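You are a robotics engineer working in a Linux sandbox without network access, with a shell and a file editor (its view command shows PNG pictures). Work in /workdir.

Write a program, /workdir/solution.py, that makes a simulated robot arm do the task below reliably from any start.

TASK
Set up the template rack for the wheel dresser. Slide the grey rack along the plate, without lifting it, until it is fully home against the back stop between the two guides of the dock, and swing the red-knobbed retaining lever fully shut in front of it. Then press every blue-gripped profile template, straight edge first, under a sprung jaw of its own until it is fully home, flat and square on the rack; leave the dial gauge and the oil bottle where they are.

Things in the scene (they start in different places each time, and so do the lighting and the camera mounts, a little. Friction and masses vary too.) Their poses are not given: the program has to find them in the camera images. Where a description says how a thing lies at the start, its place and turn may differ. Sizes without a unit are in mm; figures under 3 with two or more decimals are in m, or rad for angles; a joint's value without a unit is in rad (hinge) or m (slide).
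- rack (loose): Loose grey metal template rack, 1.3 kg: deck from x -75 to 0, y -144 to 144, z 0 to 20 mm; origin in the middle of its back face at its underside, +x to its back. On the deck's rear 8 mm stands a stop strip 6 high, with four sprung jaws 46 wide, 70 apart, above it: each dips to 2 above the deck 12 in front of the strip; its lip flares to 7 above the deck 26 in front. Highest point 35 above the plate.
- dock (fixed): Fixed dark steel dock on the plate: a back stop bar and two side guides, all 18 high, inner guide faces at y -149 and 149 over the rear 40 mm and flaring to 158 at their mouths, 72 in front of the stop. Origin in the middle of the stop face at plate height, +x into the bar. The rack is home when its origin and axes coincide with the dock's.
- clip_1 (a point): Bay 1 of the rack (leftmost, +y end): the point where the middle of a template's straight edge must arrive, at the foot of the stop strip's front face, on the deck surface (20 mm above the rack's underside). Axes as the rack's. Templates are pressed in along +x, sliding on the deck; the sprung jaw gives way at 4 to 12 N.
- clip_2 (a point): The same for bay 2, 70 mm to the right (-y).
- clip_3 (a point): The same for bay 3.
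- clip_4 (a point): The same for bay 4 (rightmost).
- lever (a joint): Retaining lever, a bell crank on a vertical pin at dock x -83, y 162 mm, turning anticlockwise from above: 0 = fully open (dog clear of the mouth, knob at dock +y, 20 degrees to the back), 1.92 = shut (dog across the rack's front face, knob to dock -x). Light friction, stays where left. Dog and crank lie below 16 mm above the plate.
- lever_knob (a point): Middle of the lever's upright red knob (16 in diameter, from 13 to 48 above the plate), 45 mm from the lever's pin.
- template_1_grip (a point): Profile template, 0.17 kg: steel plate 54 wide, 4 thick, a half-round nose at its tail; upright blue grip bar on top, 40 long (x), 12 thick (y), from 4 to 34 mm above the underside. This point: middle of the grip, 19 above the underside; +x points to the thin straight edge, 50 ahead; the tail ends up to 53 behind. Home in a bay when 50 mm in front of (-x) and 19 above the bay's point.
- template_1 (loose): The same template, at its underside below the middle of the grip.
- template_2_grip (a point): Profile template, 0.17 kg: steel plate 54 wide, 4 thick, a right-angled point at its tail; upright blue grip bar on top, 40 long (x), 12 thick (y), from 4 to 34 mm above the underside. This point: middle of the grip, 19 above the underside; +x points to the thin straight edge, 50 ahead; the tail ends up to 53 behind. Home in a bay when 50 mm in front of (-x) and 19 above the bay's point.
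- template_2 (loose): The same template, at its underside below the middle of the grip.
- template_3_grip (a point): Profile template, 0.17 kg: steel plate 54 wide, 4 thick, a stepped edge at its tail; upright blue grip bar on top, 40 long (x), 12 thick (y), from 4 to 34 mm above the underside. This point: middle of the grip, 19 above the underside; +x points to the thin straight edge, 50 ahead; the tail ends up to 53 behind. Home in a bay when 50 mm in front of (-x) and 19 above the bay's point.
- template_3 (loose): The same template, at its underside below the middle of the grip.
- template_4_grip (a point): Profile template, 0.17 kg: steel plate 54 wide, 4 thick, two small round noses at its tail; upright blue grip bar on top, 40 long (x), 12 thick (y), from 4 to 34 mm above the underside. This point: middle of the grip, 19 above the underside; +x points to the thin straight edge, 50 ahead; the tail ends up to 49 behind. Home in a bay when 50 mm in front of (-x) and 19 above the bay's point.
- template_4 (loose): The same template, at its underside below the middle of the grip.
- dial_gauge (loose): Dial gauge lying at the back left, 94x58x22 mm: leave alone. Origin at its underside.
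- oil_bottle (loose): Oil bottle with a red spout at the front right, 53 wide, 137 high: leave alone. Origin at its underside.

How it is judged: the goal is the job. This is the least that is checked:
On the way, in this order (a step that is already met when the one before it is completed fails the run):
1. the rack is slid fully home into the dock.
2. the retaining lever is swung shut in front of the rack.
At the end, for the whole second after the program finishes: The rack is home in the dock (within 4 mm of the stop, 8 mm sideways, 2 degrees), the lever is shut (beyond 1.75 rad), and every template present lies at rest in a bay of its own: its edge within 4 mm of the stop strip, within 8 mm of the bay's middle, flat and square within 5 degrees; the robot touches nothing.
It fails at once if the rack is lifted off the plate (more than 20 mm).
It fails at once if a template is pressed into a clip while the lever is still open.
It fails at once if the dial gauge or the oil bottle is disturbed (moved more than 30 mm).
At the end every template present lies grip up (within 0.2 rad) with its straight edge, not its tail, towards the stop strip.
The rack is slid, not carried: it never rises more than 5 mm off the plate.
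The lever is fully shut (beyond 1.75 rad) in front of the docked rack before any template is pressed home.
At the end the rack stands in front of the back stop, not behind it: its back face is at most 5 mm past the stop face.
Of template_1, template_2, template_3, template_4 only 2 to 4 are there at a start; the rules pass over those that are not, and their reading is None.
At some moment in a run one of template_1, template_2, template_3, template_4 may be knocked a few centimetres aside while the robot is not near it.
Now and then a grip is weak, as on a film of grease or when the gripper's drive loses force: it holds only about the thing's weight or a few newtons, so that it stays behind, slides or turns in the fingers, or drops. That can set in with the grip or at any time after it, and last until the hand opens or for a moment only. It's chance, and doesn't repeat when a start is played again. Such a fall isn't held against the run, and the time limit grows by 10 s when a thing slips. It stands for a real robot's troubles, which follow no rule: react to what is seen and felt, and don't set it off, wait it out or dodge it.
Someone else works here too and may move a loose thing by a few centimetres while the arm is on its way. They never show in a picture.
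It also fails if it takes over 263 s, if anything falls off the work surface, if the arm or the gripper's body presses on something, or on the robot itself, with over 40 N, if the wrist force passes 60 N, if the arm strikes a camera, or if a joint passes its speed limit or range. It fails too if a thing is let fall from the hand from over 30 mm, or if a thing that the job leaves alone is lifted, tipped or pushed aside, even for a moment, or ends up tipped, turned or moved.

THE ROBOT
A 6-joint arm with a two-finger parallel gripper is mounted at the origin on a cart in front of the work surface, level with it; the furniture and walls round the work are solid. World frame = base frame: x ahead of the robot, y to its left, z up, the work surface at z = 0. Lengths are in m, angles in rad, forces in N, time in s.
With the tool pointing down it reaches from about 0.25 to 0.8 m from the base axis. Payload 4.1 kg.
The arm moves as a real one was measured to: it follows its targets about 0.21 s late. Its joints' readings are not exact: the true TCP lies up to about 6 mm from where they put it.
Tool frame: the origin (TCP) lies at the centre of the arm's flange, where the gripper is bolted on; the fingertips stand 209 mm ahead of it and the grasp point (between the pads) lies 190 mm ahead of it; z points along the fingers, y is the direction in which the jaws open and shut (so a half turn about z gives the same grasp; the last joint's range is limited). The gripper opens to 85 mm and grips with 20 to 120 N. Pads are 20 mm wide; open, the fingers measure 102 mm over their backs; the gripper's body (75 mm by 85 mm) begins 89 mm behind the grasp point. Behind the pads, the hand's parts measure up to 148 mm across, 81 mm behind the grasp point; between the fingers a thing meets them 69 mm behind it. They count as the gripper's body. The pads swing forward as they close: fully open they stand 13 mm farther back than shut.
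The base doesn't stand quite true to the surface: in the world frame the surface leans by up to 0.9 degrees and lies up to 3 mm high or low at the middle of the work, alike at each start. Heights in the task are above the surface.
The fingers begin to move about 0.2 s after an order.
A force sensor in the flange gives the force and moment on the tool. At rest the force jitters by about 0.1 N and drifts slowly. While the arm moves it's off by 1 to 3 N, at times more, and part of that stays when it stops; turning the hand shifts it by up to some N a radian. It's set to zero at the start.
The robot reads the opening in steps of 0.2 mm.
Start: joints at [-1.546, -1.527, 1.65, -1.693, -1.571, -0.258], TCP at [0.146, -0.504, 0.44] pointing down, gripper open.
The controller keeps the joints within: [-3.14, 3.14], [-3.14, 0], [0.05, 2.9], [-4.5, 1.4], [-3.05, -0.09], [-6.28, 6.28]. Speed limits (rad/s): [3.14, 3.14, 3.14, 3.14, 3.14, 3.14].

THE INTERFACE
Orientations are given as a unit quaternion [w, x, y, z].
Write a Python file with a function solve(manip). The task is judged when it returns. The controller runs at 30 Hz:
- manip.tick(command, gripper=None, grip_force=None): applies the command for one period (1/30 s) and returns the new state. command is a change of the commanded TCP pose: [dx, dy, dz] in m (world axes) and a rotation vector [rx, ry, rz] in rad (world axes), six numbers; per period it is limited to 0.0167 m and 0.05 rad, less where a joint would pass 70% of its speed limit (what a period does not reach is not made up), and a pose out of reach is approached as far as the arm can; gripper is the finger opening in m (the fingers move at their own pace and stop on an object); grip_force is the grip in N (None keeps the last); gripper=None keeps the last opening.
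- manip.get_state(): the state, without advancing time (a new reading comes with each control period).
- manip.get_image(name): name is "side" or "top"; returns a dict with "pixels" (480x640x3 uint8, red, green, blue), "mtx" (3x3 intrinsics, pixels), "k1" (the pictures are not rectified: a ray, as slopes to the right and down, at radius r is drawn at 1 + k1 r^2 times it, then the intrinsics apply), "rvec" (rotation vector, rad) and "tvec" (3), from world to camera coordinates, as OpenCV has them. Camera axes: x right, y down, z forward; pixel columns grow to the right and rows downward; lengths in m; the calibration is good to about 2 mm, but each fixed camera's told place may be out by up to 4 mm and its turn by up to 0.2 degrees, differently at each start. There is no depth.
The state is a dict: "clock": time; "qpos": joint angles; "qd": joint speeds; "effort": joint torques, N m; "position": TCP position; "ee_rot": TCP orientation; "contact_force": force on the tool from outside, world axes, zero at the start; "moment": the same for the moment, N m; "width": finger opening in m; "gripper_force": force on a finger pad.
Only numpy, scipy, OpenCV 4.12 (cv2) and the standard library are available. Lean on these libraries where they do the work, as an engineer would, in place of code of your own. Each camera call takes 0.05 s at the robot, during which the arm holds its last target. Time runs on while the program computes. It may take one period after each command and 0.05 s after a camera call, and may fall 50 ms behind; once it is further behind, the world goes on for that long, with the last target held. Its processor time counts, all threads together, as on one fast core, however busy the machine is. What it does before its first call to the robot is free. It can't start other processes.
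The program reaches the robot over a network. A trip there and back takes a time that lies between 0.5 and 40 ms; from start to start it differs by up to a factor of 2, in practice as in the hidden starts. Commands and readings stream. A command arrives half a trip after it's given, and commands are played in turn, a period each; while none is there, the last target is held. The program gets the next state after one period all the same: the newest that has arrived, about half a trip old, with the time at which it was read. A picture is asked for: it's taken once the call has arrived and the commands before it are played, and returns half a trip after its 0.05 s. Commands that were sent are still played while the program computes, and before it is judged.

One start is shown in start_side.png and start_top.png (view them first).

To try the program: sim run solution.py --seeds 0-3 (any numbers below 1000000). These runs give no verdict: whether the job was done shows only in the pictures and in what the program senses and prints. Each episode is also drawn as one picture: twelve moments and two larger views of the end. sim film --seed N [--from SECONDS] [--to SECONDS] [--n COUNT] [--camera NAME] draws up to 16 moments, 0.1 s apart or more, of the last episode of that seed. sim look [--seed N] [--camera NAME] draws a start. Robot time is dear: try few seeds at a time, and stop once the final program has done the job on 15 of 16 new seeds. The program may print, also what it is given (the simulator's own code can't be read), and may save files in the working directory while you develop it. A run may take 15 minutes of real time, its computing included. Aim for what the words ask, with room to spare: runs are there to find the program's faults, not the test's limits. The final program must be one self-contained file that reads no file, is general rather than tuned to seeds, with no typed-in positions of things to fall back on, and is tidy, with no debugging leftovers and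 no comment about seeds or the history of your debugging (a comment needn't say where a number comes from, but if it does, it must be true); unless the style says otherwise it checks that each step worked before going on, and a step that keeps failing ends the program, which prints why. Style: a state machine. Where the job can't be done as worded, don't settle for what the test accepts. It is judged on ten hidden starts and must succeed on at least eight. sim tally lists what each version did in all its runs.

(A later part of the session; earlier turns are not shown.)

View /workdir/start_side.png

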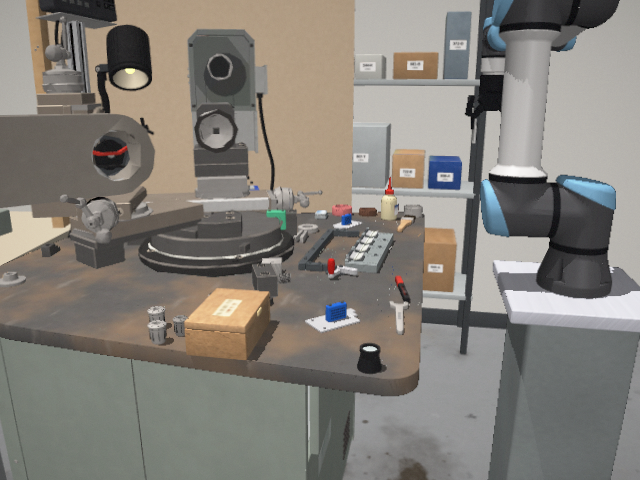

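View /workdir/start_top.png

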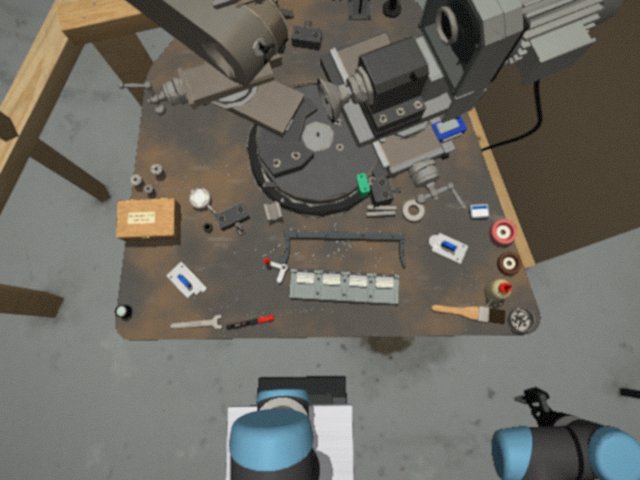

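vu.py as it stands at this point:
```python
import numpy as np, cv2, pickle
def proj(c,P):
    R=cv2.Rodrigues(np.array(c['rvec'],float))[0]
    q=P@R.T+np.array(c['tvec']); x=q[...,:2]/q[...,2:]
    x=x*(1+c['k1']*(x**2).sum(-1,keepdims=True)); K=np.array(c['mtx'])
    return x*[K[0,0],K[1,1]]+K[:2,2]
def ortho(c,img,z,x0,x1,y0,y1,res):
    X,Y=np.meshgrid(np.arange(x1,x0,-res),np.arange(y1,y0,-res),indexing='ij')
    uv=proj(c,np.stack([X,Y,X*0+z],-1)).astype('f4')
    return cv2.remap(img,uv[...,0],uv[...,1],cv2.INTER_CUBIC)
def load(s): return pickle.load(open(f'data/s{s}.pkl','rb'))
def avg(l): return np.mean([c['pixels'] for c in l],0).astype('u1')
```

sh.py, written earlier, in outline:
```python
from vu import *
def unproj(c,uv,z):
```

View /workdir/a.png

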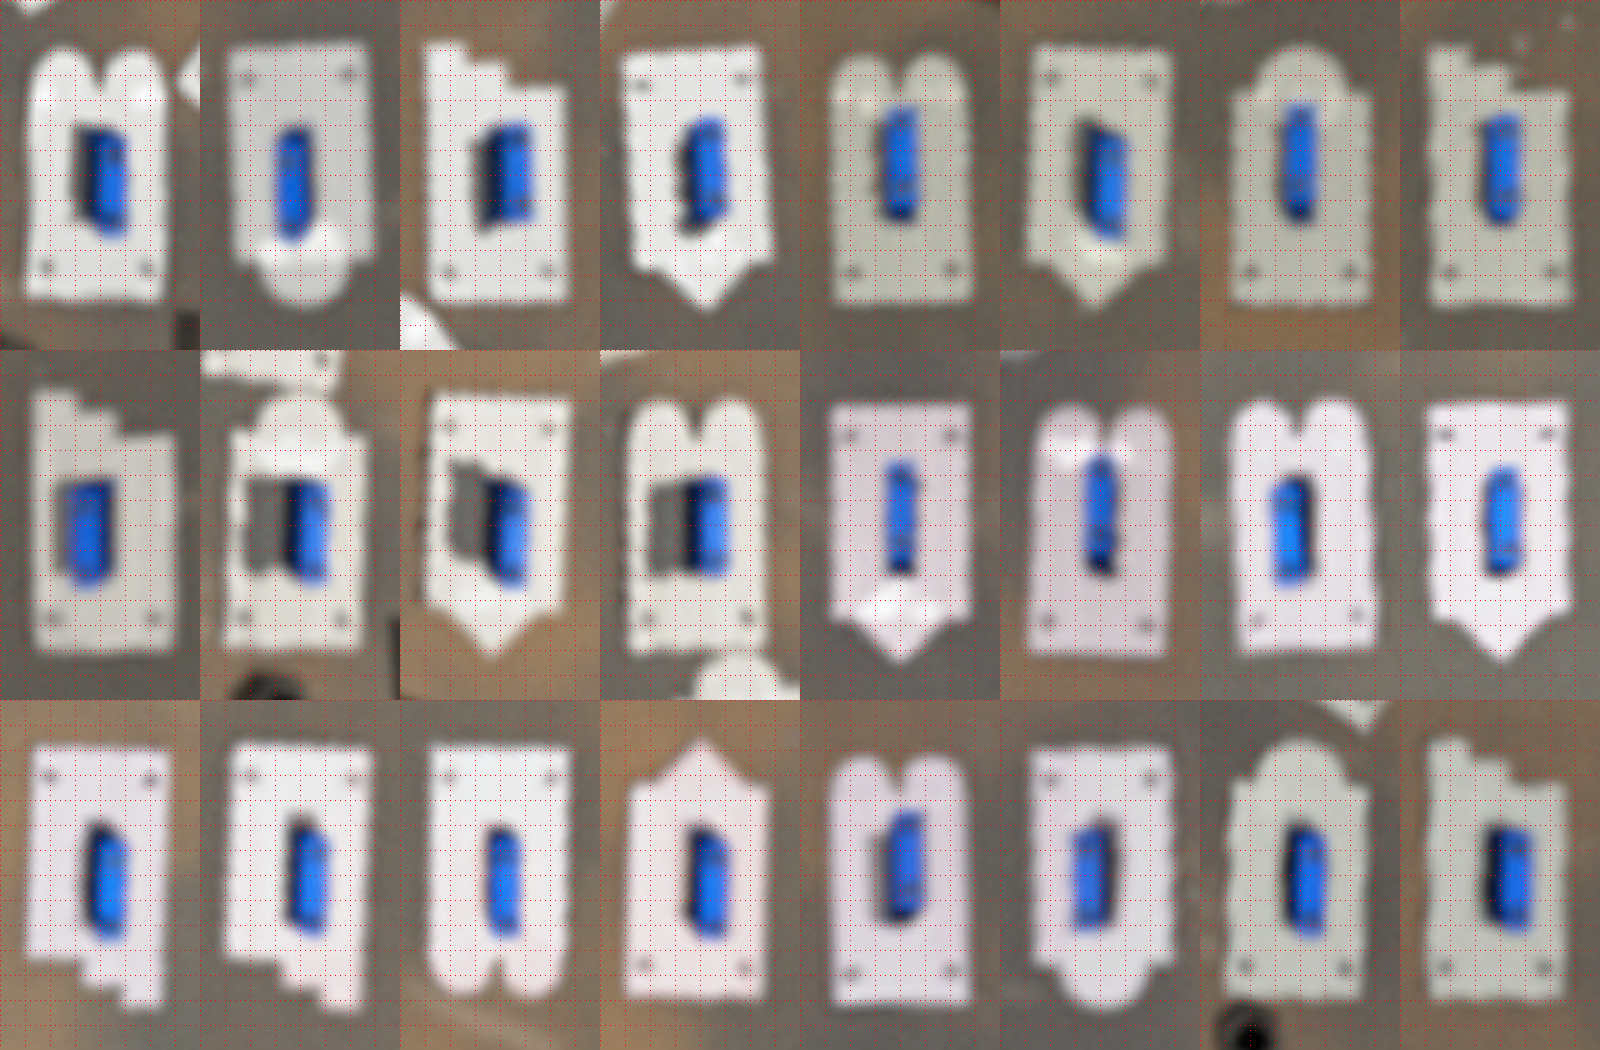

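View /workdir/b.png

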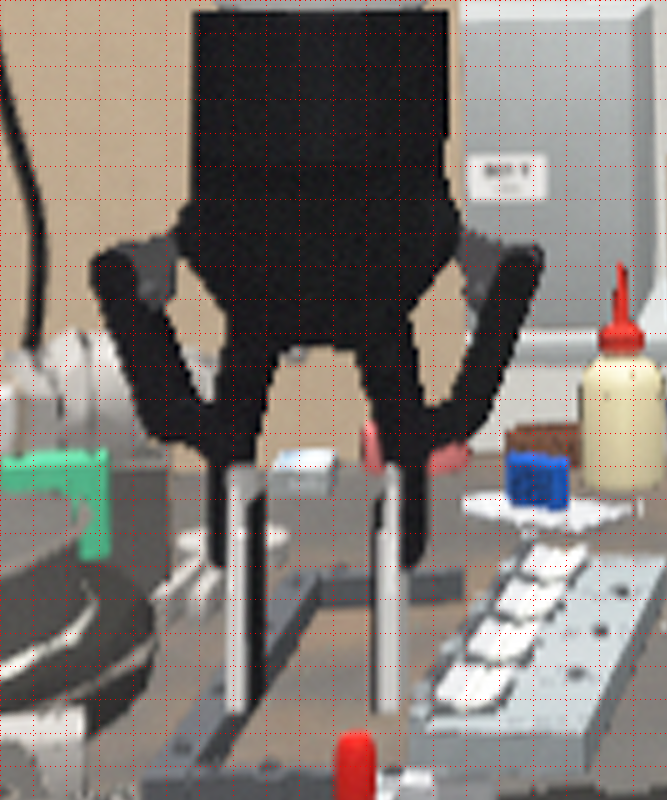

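```bash
cd /workdir; cat > p1.py <<'E'
"""Dock the template rack, shut its lever and press every template into a bay.

A state machine.  The top camera finds the parts by fitting their outlines, and touching
the dock ties the camera's picture to the arm.  After every action the arm stands aside
and the INSPECT state picks the next one from what it sees, so that an action that did
not work is repeated or repaired.

Lengths are in m.  A pose is (x, y, yaw); a height is measured from the plate.
"""
from collections import Counter
from dataclasses import dataclass

import cv2
import numpy as np
from scipy.spatial.transform import Rotation

MM = 1e-3
RATE = 30

# Rack and dock, in their own frames.
RACK_DEPTH, RACK_HALF, DECK, RACK_TOP = 75 * MM, 144 * MM, 20 * MM, 35 * MM
STRIP_X, LIP_X = -8 * MM, -34 * MM
BAY_Y = np.array([105, 35, -35, -105]) * MM
DOCK_TOP, GUIDE_Y, MOUTH_X, MOUTH_Y = 18 * MM, 149 * MM, -72 * MM, 158 * MM

# Lever.
PIN = np.array([-83, 162]) * MM
CRANK, KNOB_RADIUS, KNOB_TOP = 45 * MM, 8 * MM, 48 * MM
KNOB_OPEN_BEARING = np.radians(70)
LEVER_SHUT = 1.92

# Templates and the oil bottle.
EDGE_X, SHEET, GRIP_TOP, GRIP_LENGTH, GRIP_THICKNESS = 50 * MM, 4 * MM, 34 * MM, 40 * MM, 12 * MM
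HOME_X = STRIP_X - EDGE_X
BOTTLE_CAP = 105 * MM

# Hand.
FINGER_REACH, FULL_OPENING = 209 * MM, 85 * MM
PAD_HALF, FINGER_THICKNESS = 10 * MM, 8.5 * MM


class Failure(Exception):
    """The job cannot go on."""


class Setback(Exception):
    """An action did not work; it may be tried again after a new look."""


# ---------------------------------------------------------------- plane geometry

def wrap(angle, period=2 * np.pi):
    return (angle + period / 2) % period - period / 2


def heading(angle):
    return np.stack([np.cos(angle), np.sin(angle)], -1)


def turned(points, angle):
    points = np.asarray(points, float)
    return points[..., :1] * heading(angle) + points[..., 1:2] * heading(angle + np.pi / 2)


def compose(frame, x, y, yaw=0.0):
    """World pose of a pose given in `frame`."""
    return np.r_[frame[:2] + turned([x, y], frame[2]), frame[2] + yaw]


def relative(frame, pose):
    """A world pose as seen from `frame`."""
    return np.r_[turned(pose[:2] - frame[:2], -frame[2]), wrap(pose[2] - frame[2])]


def distance(a, b):
    return np.linalg.norm(a[:2] - b[:2])


def grid(*axes):
    return np.stack(np.meshgrid(*axes), -1).reshape(-1, len(axes))


# ---------------------------------------------------------------- outlines

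def outline(corners, height, spacing=3):
    """Samples along a polyline given in mm: rows of x, y, z, normal x, normal y, length.

    The normal points to the right of the line, which is outward on an anticlockwise one.
    """
    corners = np.asarray(corners, float)
    rows = []
    for start, span in zip(corners, np.diff(corners, axis=0)):
        length = np.linalg.norm(span)
        count = int(np.ceil(length / spacing))
        for k in range(count):
            x, y = (start + span * (k + 0.5) / count) * MM
            rows.append([x, y, height, span[1] / length, -span[0] / length, length / count])
    return np.array(rows)


def arc(x, y, radius, first, last):
    return list([x, y] + radius * heading(np.radians(np.linspace(first, last, 9))))


def box(x0, x1, y0, y1):
    return [(x0, y0), (x1, y0), (x1, y1), (x0, y1), (x0, y0)]


TAILS = [
    arc(-35, 0, 18, 90, 270),
    [(-35, 18), (-53, 0), (-35, -18)],
    [(-35, 9), (-44, 9), (-44, -9), (-53, -9), (-53, -27)],
    arc(-35, 13.5, 13.5, 90, 270) + arc(-35, -13.5, 13.5, 90, 270),
]
WHOLE_TEMPLATES = [outline([(50, 27), (-35, 27), *tail, (-35, -27), (50, -27), (50, 27)], SHEET)
                   for tail in TAILS]
CLIPPED_TEMPLATES = [outline([(20, 27), (-35, 27), *tail, (-35, -27), (20, -27)], DECK + SHEET)
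                     for tail in TAILS]
RACK_OUTLINE = np.vstack([outline([(-8, 144), (-75, 144), (-75, -144), (-8, -144)], DECK, 5)]
                         + [outline(box(-34, -6, y - 23, y + 23), DECK + 7 * MM, 6) for y in BAY_Y / MM])
LEVER_OUTLINE = outline([(30, 6), (9, 6), (6, 9), *arc(0, 37, 6, 0, 180), *arc(0, 0, 11, 125, 325),
                         (30, -6)], 14 * MM)
DOCK_EDGES = [outline(line, DOCK_TOP, 5) for line in (
    [(0, -145), (0, 145)], [(16, -155), (16, 155)],
    [(0, 149), (-40, 149), (-72, 158)], [(0, -149), (-40, -149), (-72, -158)])]


# ---------------------------------------------------------------- vision

class View:
    """The mean of a few pictures from one camera, with its calibration."""

    def __init__(self, manip, name, count):
        shots = [manip.get_image(name) for _ in range(count)]
        shot = shots[0]
        self.matrix, self.k1 = np.array(shot["mtx"], float), float(shot["k1"])
        self.rotation = Rotation.from_rotvec(np.ravel(shot["rvec"])).as_matrix()
        self.centre = -self.rotation.T @ np.ravel(shot["tvec"])
        self.rgb = np.mean([s["pixels"] for s in shots], axis=0, dtype=np.float32)
        red, green, blue = cv2.split(self.rgb)
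        self.light = np.minimum(np.minimum(red, green), blue)
        self.blue = (blue > 1.9 * red + 15) & (blue > 1.35 * green)
        self.red = red > 2.0 * np.maximum(green, blue) + 15

    def project(self, points):
        rays = (points - self.centre) @ self.rotation.T
        slopes = rays[..., :2] / rays[..., 2:]
        slopes = slopes * (1 + self.k1 * (slopes ** 2).sum(-1, keepdims=True))
        return slopes * np.diag(self.matrix)[:2] + self.matrix[:2, 2]

    def ground(self, pixels, height):
        """Where the rays through the pixels pass the given height."""
        slopes = cv2.undistortPoints(np.asarray(pixels, float).reshape(-1, 1, 2), self.matrix,
                                     np.array([self.k1, 0, 0, 0])).reshape(-1, 2)
        rays = np.c_[slopes, np.ones(len(slopes))] @ self.rotation
        return (self.centre + rays * (height - self.centre[2]) / rays[:, 2:])[:, :2]

    def sample(self, image, points):
        return cv2.remap(image, self.project(points).astype(np.float32), None, cv2.INTER_CUBIC)

    def blobs(self, mask, height, least, most):
        """Pose, length and width of each patch of `least` to `most` pixels."""
        _, labels, stats, _ = cv2.connectedComponentsWithStats(mask.astype(np.uint8))
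        areas = stats[:, cv2.CC_STAT_AREA]
        for label in np.flatnonzero((areas >= least) & (areas <= most)):
            points = self.ground(np.argwhere(labels == label)[:, ::-1], height)
            spread, axes = np.linalg.eigh(np.cov(points.T))
            width, length = np.sqrt(12 * np.abs(spread))
            yield np.r_[points.mean(0), np.arctan2(axes[1, 1], axes[0, 1])], length, width

    def steps(self, image, shape, poses):
        """Inside minus outside of the image along an outline, for each of the poses."""
        places = poses[:, None, :2] + turned(shape[:, :2], poses[:, 2:])
        across = 2.5 * MM * turned(shape[:, 3:5], poses[:, 2:])
        heights = np.broadcast_to(shape[:, 2], places.shape[:2])
        return (self.sample(image, np.dstack([places - across, heights]))
                - self.sample(image, np.dstack([places + across, heights])))

    def contrast(self, shape, poses):
        """How well a light thing with this outline shows at each pose; about 8 is a clear match."""
        steps = self.steps(self.light, shape, poses)
        return np.average(steps / np.sqrt(np.abs(steps) + 10), axis=1, weights=shape[:, 5])

    def fit(self, shape, pose, shift, turn, rounds=5):
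        """Best pose of an outline near `pose`, by ever finer search, and its contrast."""
        offsets = grid(*[np.linspace(-1, 1, 5)] * 3) * [shift, shift, turn]
        for _ in range(rounds):
            scores = self.contrast(shape, pose + offsets)
            pose = pose + offsets[scores.argmax()]
            offsets = offsets * 0.45
        return pose, scores.max()


def find_rack(view):
    """Search the arm's reach for a light deck with four lighter jaws, then fit its outline."""
    cell, half = 4 * MM, 44
    xs, ys = np.arange(0.1, 0.95, cell), np.arange(-0.7, 0.7, cell)
    x, y = np.meshgrid(xs, ys)
    plan = view.sample(view.light, np.dstack([x, y, np.full_like(x, DECK)]))
    layers = [(box(-75, 0, -144, 144), 2)] + [(box(-34, -6, y - 23, y + 23), 3) for y in BAY_Y / MM]
    guesses = []
    for yaw in np.radians(np.arange(-36, 37, 4)):
        pattern = np.zeros((2 * half + 1, 2 * half + 1), np.float32)
        for corners, level in layers:
            cv2.fillConvexPoly(pattern, np.rint(turned(corners, yaw) * MM / cell + half).astype(np.int32), level)
        match = cv2.matchTemplate(detail(plan), detail(pattern), cv2.TM_CCOEFF_NORMED)
        _, score, _, (column, row) = cv2.minMaxLoc(match)
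        guesses.append((score, xs[column + half], ys[row + half], yaw))
    pose, score = max((view.fit(RACK_OUTLINE, np.array(guess[1:]), 5 * MM, 0.04)
                       for guess in sorted(guesses)[-3:]), key=lambda fit: fit[1])
    print('DBG rack', pose, score, sorted(guesses)[-1][0])
    if score < 2.5:
        raise Setback("the rack is not to be seen")
    return pose


def detail(image):
    return image - cv2.blur(image, (13, 13))


def find_dock(view):
    """The lever gives the place of the pin, the dock's own edges its turn about the pin."""
    bearings = KNOB_OPEN_BEARING + np.radians(np.arange(-40, 150, 4))
    levers = []
    for knob, length, _ in view.blobs(view.red, KNOB_TOP - 6 * MM, 12, 90):
        if length < 30 * MM:
            poses = np.c_[knob[:2] - CRANK * heading(bearings), bearings]
            levers.append(view.fit(LEVER_OUTLINE, poses[view.contrast(LEVER_OUTLINE, poses).argmax()], 3 * MM, 0.08))
    lever, score = max(levers, key=lambda fit: fit[1], default=(None, 0))
    print('DBG lever', lever, [round(l[1],1) for l in levers])
    if score < 3.5:
        raise Setback("the lever is not to be seen")
    yaws = np.radians(np.arange(-20, 20, 0.1))
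    poses = np.c_[lever[:2] - turned(PIN, yaws), yaws]
    edges = sum(np.linalg.norm(view.steps(view.rgb, edge, poses).sum(1), axis=1) for edge in DOCK_EDGES)
    return poses[edges.argmax()]


def find_lever_angle(view, dock):
    pin = compose(dock, *PIN, KNOB_OPEN_BEARING)
    for knob, _, _ in view.blobs(view.red, KNOB_TOP - 6 * MM, 8, 90):
        x, y, _ = relative(pin, knob)
        if abs(np.hypot(x, y) - CRANK) < 8 * MM:
            return np.arctan2(y, x)
    raise Setback("the lever's knob is not to be seen")


@dataclass
class Template:
    kind: int           # index of its tail's shape
    pose: np.ndarray
    bay: int | None     # the bay whose jaw its edge is under
    flat: bool          # whether it lies flat, on the plate or in a bay


def find_templates(view, rack):
    """Every blue grip bar that stands on a light sheet."""
    found = []
    for grip, length, width in view.blobs(view.blue, GRIP_TOP - 6 * MM, 25, 220):
        if not (28 * MM < length < 60 * MM and np.hypot(*grip[:2]) < 0.85):
            continue
        fits = [(*view.fit(shape, grip + [0, 0, flip], 4 * MM, 0.12, 2), kind)
                for kind, shape in enumerate(WHOLE_TEMPLATES) for flip in (0, np.pi)]
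        pose, score, kind = max(fits, key=lambda fit: fit[1])
        pose, score = view.fit(WHOLE_TEMPLATES[kind], pose, 1 * MM, 0.03, 3)
        print('DBG t', kind, np.round(pose,4), round(score,1), np.round([f[1] for f in fits],1), np.round(relative(pose,grip)*1e3,1), round(length,3), round(width,3))
        found.append(Template(kind, pose, None, True))
    return found
E
cat > tv.py <<'E'
import sys,time,importlib; from vu import *; from sh import patch
S=importlib.import_module('p1')
class M:
    def __init__(s,d): s.d=d; s.i=0
    def get_image(s,n): s.i+=1; return s.d[n][s.i%len(s.d[n])]
A=[];B=[];C=[]
for k in range(8):
    d=load(k); t=time.process_time(); v=S.View(M(d),'top',4); r=S.find_rack(v); t1=time.process_time(); dk=S.find_dock(v); T=S.find_templates(v,r)
    print(k,'dock',dk,'rack rel',S.relative(dk,r),'lever',S.find_lever_angle(v,dk),t1-t,time.process_time()-t1)
    print([(np.round(b[0][:2],3),round(b[1],3),round(b[2],3)) for b in v.blobs(v.red,.105,8,200)])
    c=d['top'][0];im=avg(d['top'])
    A.append(patch(c,im,dk,.018,(-.14,.04),(-.19,.23),.0005)[:360,:840]);B.append(patch(c,im,r,.02,(-.14,.04),(-.19,.23),.0005)[:360,:840])
o=A+[np.mean(A,0).astype('u1'),np.mean(B,0).astype('u1')]
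for q in o: q[::40,::5]=(255,0,0);q[::5,20::40]=(255,0,0)
cv2.imwrite('a.png',np.vstack([np.hstack(o[i:i+2]) for i in range(0,10,2)])[...,::-1])
E
python3 tv.py; python3 --version
```

View /workdir/a.png

```text
DBG rack [ 0.50211905 -0.12234656 -0.06427592] 6.564841174097025 0.5953233242034912
DBG lever [0.50959046 0.0702383  1.42390024] [np.float64(9.3)]
DBG t 3 [0.5408 0.2509 0.0918] 9.4 [7.7 7.7 7.5 7.5 7.2 8.  8.2 9.3] [-1.5000e+00 -1.2000e+00 -3.0576e+03] 0.036 0.012
DBG t 0 [ 0.5053 -0.4435  2.5582] 8.1 [8.1 5.9 7.5 5.7 6.2 5.5 6.7 6.1] [  1.9  -1.1 -53.3] 0.036 0.01
DBG t 2 [0.473  0.3263 5.7532] 9.1 [6.8 7.2 6.6 8.  6.3 9.  7.3 7.4] [ 7.0000e-01 -1.6000e+00  3.0929e+03] 0.034 0.013
DBG t 1 [0.4373 0.2267 2.2521] 9.6 [9.2 6.6 9.6 6.3 7.5 6.  7.5 7.2] [ -1.1   1.6 -56.3] 0.036 0.012
0 dock [ 0.59568515 -0.09013846  0.01919862] rack rel [-0.09416717 -0.03040594 -0.08347454] lever 0.17833541325942523 0.5719789579999999 0.8920433569999999
[(array([0.508, 0.105]), np.float64(0.015), np.float64(0.013)), (array([ 0.46 , -0.519]), np.float64(0.026), np.float64(0.021)), (array([0.371, 0.056]), np.float64(0.039), np.float64(0.012))]
Python 3.13.15
Traceback (most recent call last):
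  File "/workdir/tv.py", line 12, in <module>
    A.append(patch(c,im,dk,.018,(-.14,.04),(-.19,.23),.0005)[:360,:840]);B.append(patch(c,im,r,.02,(-.14,.04),(-.19,.23),.0005)[:360,:840])
             ~~~~~^^^^^^^^^^^^^^^^^^^^^^^^^^^^^^^^^^^^^^^^^^
TypeError: patch() missing 1 required positional argument: 'res'
```

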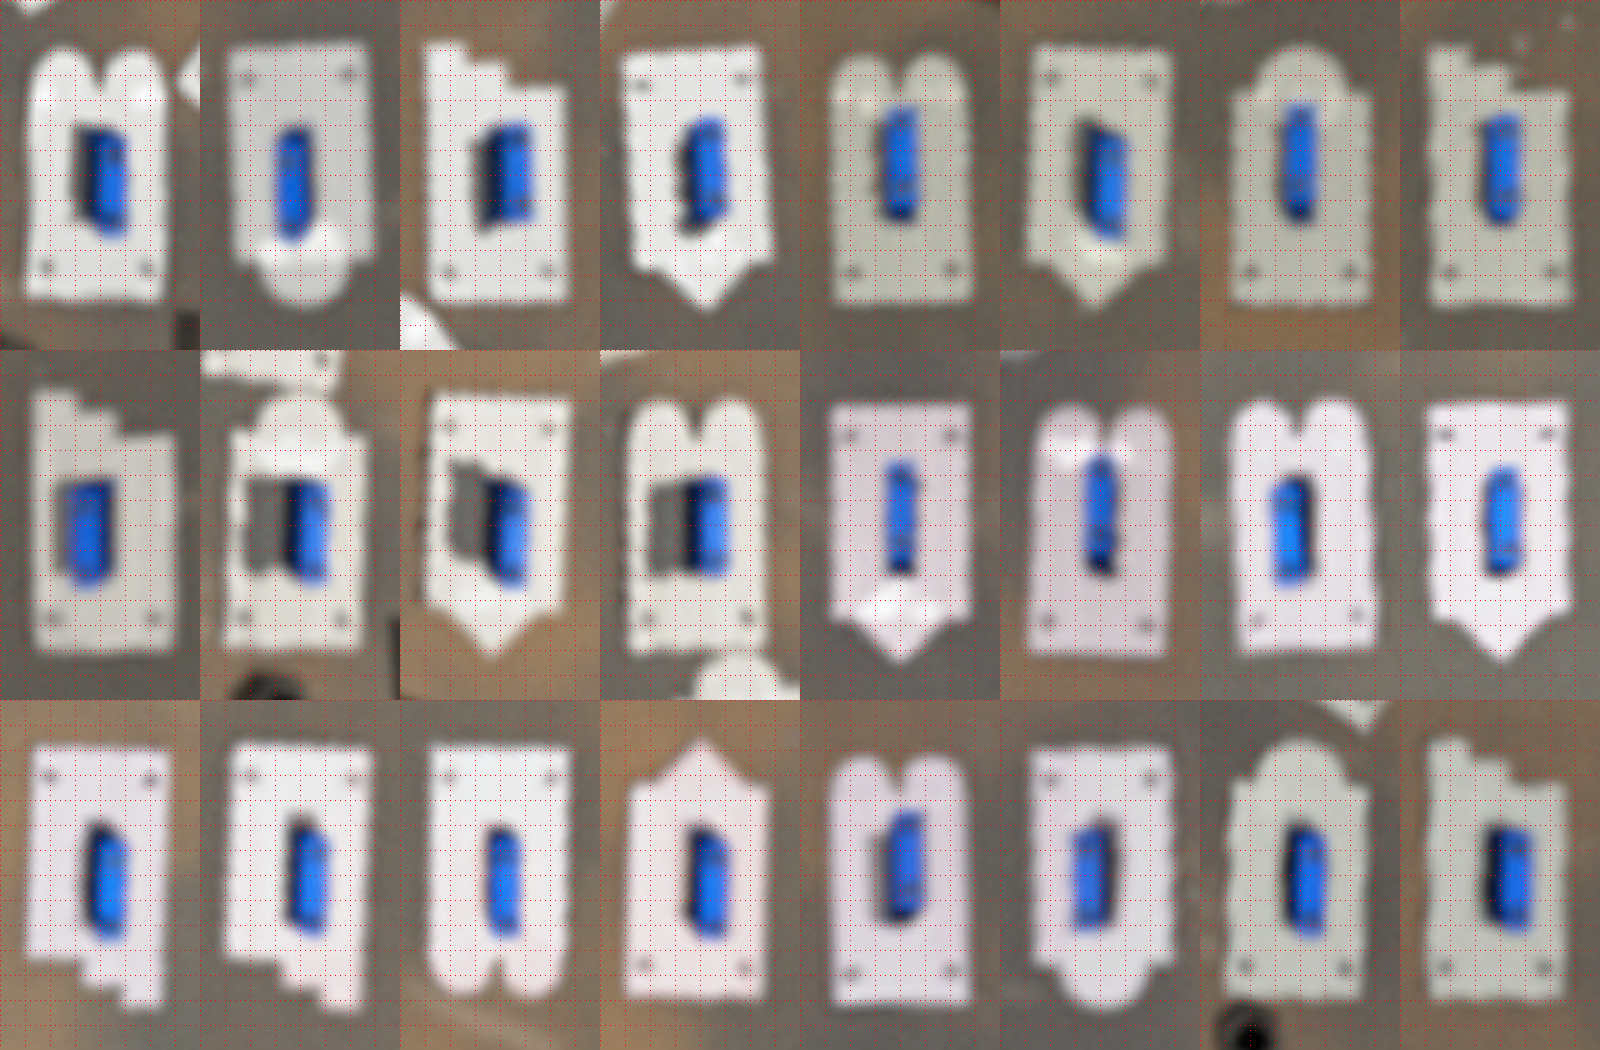

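```bash
cd /workdir; sed -i 's/im,dk,.018/im,dk,dk[2],.018/; s/im,r,.02/im,r,r[2],.02/' tv.py; sed -i '2a np.set_printoptions(suppress=True,precision=4,legacy="1.25")' tv.py; OPENBLAS_NUM_THREADS=1 python3 tv.py
```

View /workdir/a.png

```text
DBG rack [ 0.5021 -0.1223 -0.0643] 6.564841174097025 0.5953233242034912
DBG lever [0.5096 0.0702 1.4239] [9.3]
DBG t 3 [0.5408 0.2509 0.0918] 9.4 [7.7 7.7 7.5 7.5 7.2 8.  8.2 9.3] [   -1.5    -1.2 -3057.6] 0.036 0.012
DBG t 0 [ 0.5053 -0.4435  2.5582] 8.1 [8.1 5.9 7.5 5.7 6.2 5.5 6.7 6.1] [  1.9  -1.1 -53.3] 0.036 0.01
DBG t 2 [0.473  0.3263 5.7532] 9.1 [6.8 7.2 6.6 8.  6.3 9.  7.3 7.4] [   0.7   -1.6 3092.9] 0.034 0.013
DBG t 1 [0.4373 0.2267 2.2521] 9.6 [9.2 6.6 9.6 6.3 7.5 6.  7.5 7.2] [ -1.1   1.6 -56.3] 0.036 0.012
0 dock [ 0.5957 -0.0901  0.0192] rack rel [-0.0942 -0.0304 -0.0835] lever 0.17833541325942523 0.311662804 0.4998784959999998
[(array([0.508, 0.105]), 0.015, 0.013), (array([ 0.46 , -0.519]), 0.026, 0.021), (array([0.371, 0.056]), 0.039, 0.012)]
DBG rack [ 0.4927 -0.0992  0.0378] 6.212759550155015 0.46705901622772217
DBG lever [0.491 0.092 1.44 ] [7.6]
DBG t 3 [0.523  0.2571 4.3557] 7.5 [6.1 6.3 6.  6.2 5.7 6.3 6.6 7.4] [   1.6   -0.7 3099.7] 0.038 0.01
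DBG t 1 [ 0.5027 -0.4091  1.2619] 7.6 [7.3 5.2 7.6 5.  5.9 4.9 6.  5.8] [ 1.8  1.2 66.7] 0.036 0.012
DBG t 0 [0.4568 0.3812 4.4734] 7.4 [5.3 7.4 5.1 6.9 4.9 5.6 5.5 6. ] [   1.8   -0.7 3140.9] 0.036 0.01
DBG t 2 [0.4243 0.1796 4.7994] 7.3 [5.4 5.8 5.2 6.5 5.1 7.3 6.  6. ] [   0.3   -0.7 3108.6] 0.039 0.011
1 dock [ 0.5843 -0.0643  0.0646] rack rel [-0.0936 -0.0288 -0.0268] lever 0.1662888093604699 0.38365665400000015 0.9087278830000001
[(array([0.489, 0.126]), 0.016, 0.013), (array([ 0.459, -0.511]), 0.027, 0.021), (array([0.366, 0.059]), 0.038, 0.012)]
DBG rack [ 0.5018 -0.1011 -0.1818] 6.509168203116735 0.4759942889213562
DBG lever [0.5168 0.0737 1.2419] [8.4]
DBG t 2 [ 0.547  -0.4563  6.211 ] 7.6 [5.9 6.2 5.7 6.8 5.3 7.6 6.1 6.4] [   -1.5     1.9 -3141.6] 0.037 0.013
DBG t 0 [0.551  0.2361 6.2032] 8.3 [6.2 8.3 6.  8.  5.8 6.3 6.5 7. ] [   -1.7    -1.3 -3100.3] 0.035 0.012
DBG t 1 [ 0.5059  0.3501 -2.8299] 9.1 [8.8 6.3 9.1 6.1 7.2 6.  7.2 7. ] [ 2.1  1.8 75.7] 0.034 0.012
DBG t 3 [0.4442 0.2383 6.0659] 8.7 [7.2 7.1 7.2 6.9 6.9 7.1 7.5 8.7] [   0.2   -1.5 3118.3] 0.034 0.012
2 dock [ 0.5924 -0.0919 -0.0454] rack rel [-0.0901 -0.0133 -0.1365] lever 0.048912124422502826 0.37996111200000016 0.9605381460000002
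[(array([0.522, 0.106]), 0.013, 0.012), (array([ 0.443, -0.528]), 0.026, 0.022), (array([0.37 , 0.056]), 0.041, 0.012)]
DBG rack [ 0.454  -0.1665 -0.0839] 6.317179509497607 0.6486945748329163
DBG lever [0.4653 0.0252 1.4495] [9.2]
DBG t 1 [0.5307 0.2142 1.0045] 8.5 [8.2 5.9 8.5 5.7 6.7 5.4 6.6 6.3] [-1.3  0.  -3.7] 0.036 0.008
DBG t 3 [0.4867 0.3707 4.26  ] 8.1 [6.7 6.8 6.5 6.7 6.2 6.9 7.2 8. ] [    2.6     0.6 -3117.6] 0.038 0.008
3 dock [ 0.552  -0.1349  0.0227] rack rel [-0.0987 -0.0293 -0.1066] lever 0.20306367756496554 0.42187637000000056 0.4591140349999998
[(array([0.465, 0.062]), 0.014, 0.012), (array([ 0.419, -0.532]), 0.027, 0.021), (array([0.368, 0.051]), 0.041, 0.012)]
DBG rack [ 0.4806 -0.1589  0.1563] 6.6871442219760135 0.5021815299987793
DBG lever [0.4772 0.0119 1.4014] [9.5]
DBG t 2 [ 0.6609 -0.5147  1.5567] 2.3 [2.1 1.9 2.2 1.8 2.3 1.8 1.9 1.8] [-0.4  5.3 77.2] 0.034 0.005
DBG t 3 [ 0.5324 -0.4045  6.2654] 8.6 [7.3 7.  7.1 6.8 6.9 7.4 7.8 8.6] [  -1.1    1.5 3088.3] 0.035 0.012
DBG t 1 [0.4467 0.1387 1.6095] 9.2 [8.7 6.3 9.1 6.1 7.1 5.6 7.  6.7] [ -0.2   0.5 -16.5] 0.036 0.011
DBG t 2 [ 0.4416  0.3548 -2.5381] 8.6 [7.  6.6 7.7 6.3 8.6 6.1 7.2 6.9] [1.6 1.7 3.7] 0.037 0.012
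4 dock [ 0.5677 -0.146   0.0471] rack rel [-0.0876 -0.0087  0.1092] lever 0.12051469250147388 0.26027874800000017 0.8889118649999999
[(array([ 0.446, -0.508]), 0.026, 0.021), (array([0.478, 0.049]), 0.015, 0.012), (array([0.365, 0.055]), 0.04, 0.012)]
DBG rack [ 0.503  -0.1033 -0.039 ] 6.815238432611169 0.504561722278595
DBG lever [0.5192 0.0683 1.2619] [9.4]
DBG t 2 [ 0.5492 -0.4256  1.2569] 8.8 [7.5 6.9 8.2 6.6 8.8 6.4 7.3 7.2] [ 1.1  1.4 30.7] 0.035 0.011
DBG t 3 [ 0.5285  0.1722 -2.764 ] 9.4 [7.9 7.8 7.8 7.5 8.1 7.3 9.3 8.4] [ 1.9  0.7 30. ] 0.036 0.01
DBG t 1 [0.4551 0.3753 0.4725] 9.1 [6.4 8.6 6.1 9.  5.7 7.2 6.8 7. ] [   -1.4    -0.8 -3105.6] 0.036 0.012
5 dock [ 0.5968 -0.0964 -0.0332] rack rel [-0.0935 -0.01   -0.0058] lever 0.07340211702207636 0.44471052400000133 0.647829613999999
[(array([0.522, 0.101]), 0.014, 0.013), (array([ 0.422, -0.524]), 0.026, 0.022), (array([0.366, 0.054]), 0.04, 0.012)]
DBG rack [ 0.503  -0.157  -0.0639] 6.604170741659613 0.5360615849494934
DBG lever [0.505  0.0244 1.4095] [8.8, 1.8]
DBG t 3 [0.5037 0.2598 4.7276] 8.4 [6.9 7.  6.8 6.7 6.7 7.1 7.5 8.3] [   2.    -1.2 3115.3] 0.036 0.01
DBG t 0 [ 0.4884 -0.3956 -2.9967] 8.4 [8.4 6.2 7.8 5.9 6.3 5.6 6.9 6.2] [ 0.7 -1.6 -3. ] 0.033 0.01
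6 dock [ 0.5863 -0.1385 -0.0105] rack rel [-0.0832 -0.0194 -0.0534] lever 0.18171732956986109 0.22781774399999932 0.2863727649999994
[(array([0.504, 0.06 ]), 0.014, 0.012), (array([ 0.443, -0.536]), 0.024, 0.021), (array([0.368, 0.051]), 0.039, 0.012)]
DBG rack [ 0.4758 -0.165  -0.1106] 6.592703185712293 0.5201257467269897
DBG lever [0.4768 0.0158 1.3895] [8.6]
DBG t 2 [ 0.6712 -0.5159  1.5634] 2.2 [2.  1.7 2.  1.7 2.1 1.7 1.8 1.7] [ 0.7  6.6 83.3] 0.036 0.005
DBG t 0 [0.5531 0.2349 0.1161] 8.2 [6.1 8.2 5.8 7.8 5.5 6.2 6.3 6.7] [   -0.9    -1.  -3134.8] 0.036 0.012
DBG t 2 [0.4378 0.3393 0.1212] 7.7 [6.  6.1 5.7 6.7 5.6 7.7 6.3 6.4] [  -0.2   -0.7 3125.9] 0.035 0.013
DBG t 3 [0.4359 0.2495 5.8656] 8.2 [6.9 7.  6.8 6.7 6.5 7.  7.3 8.2] [   0.6   -0.8 3138.6] 0.035 0.013
7 dock [ 0.5615 -0.1453  0.0105] rack rel [-0.0859 -0.0188 -0.1211] lever 0.15596399251690402 0.21915487099999886 0.2985887680000001
[(array([0.478, 0.054]), 0.014, 0.012), (array([ 0.436, -0.545]), 0.027, 0.021), (array([0.369, 0.055]), 0.039, 0.012)]
```

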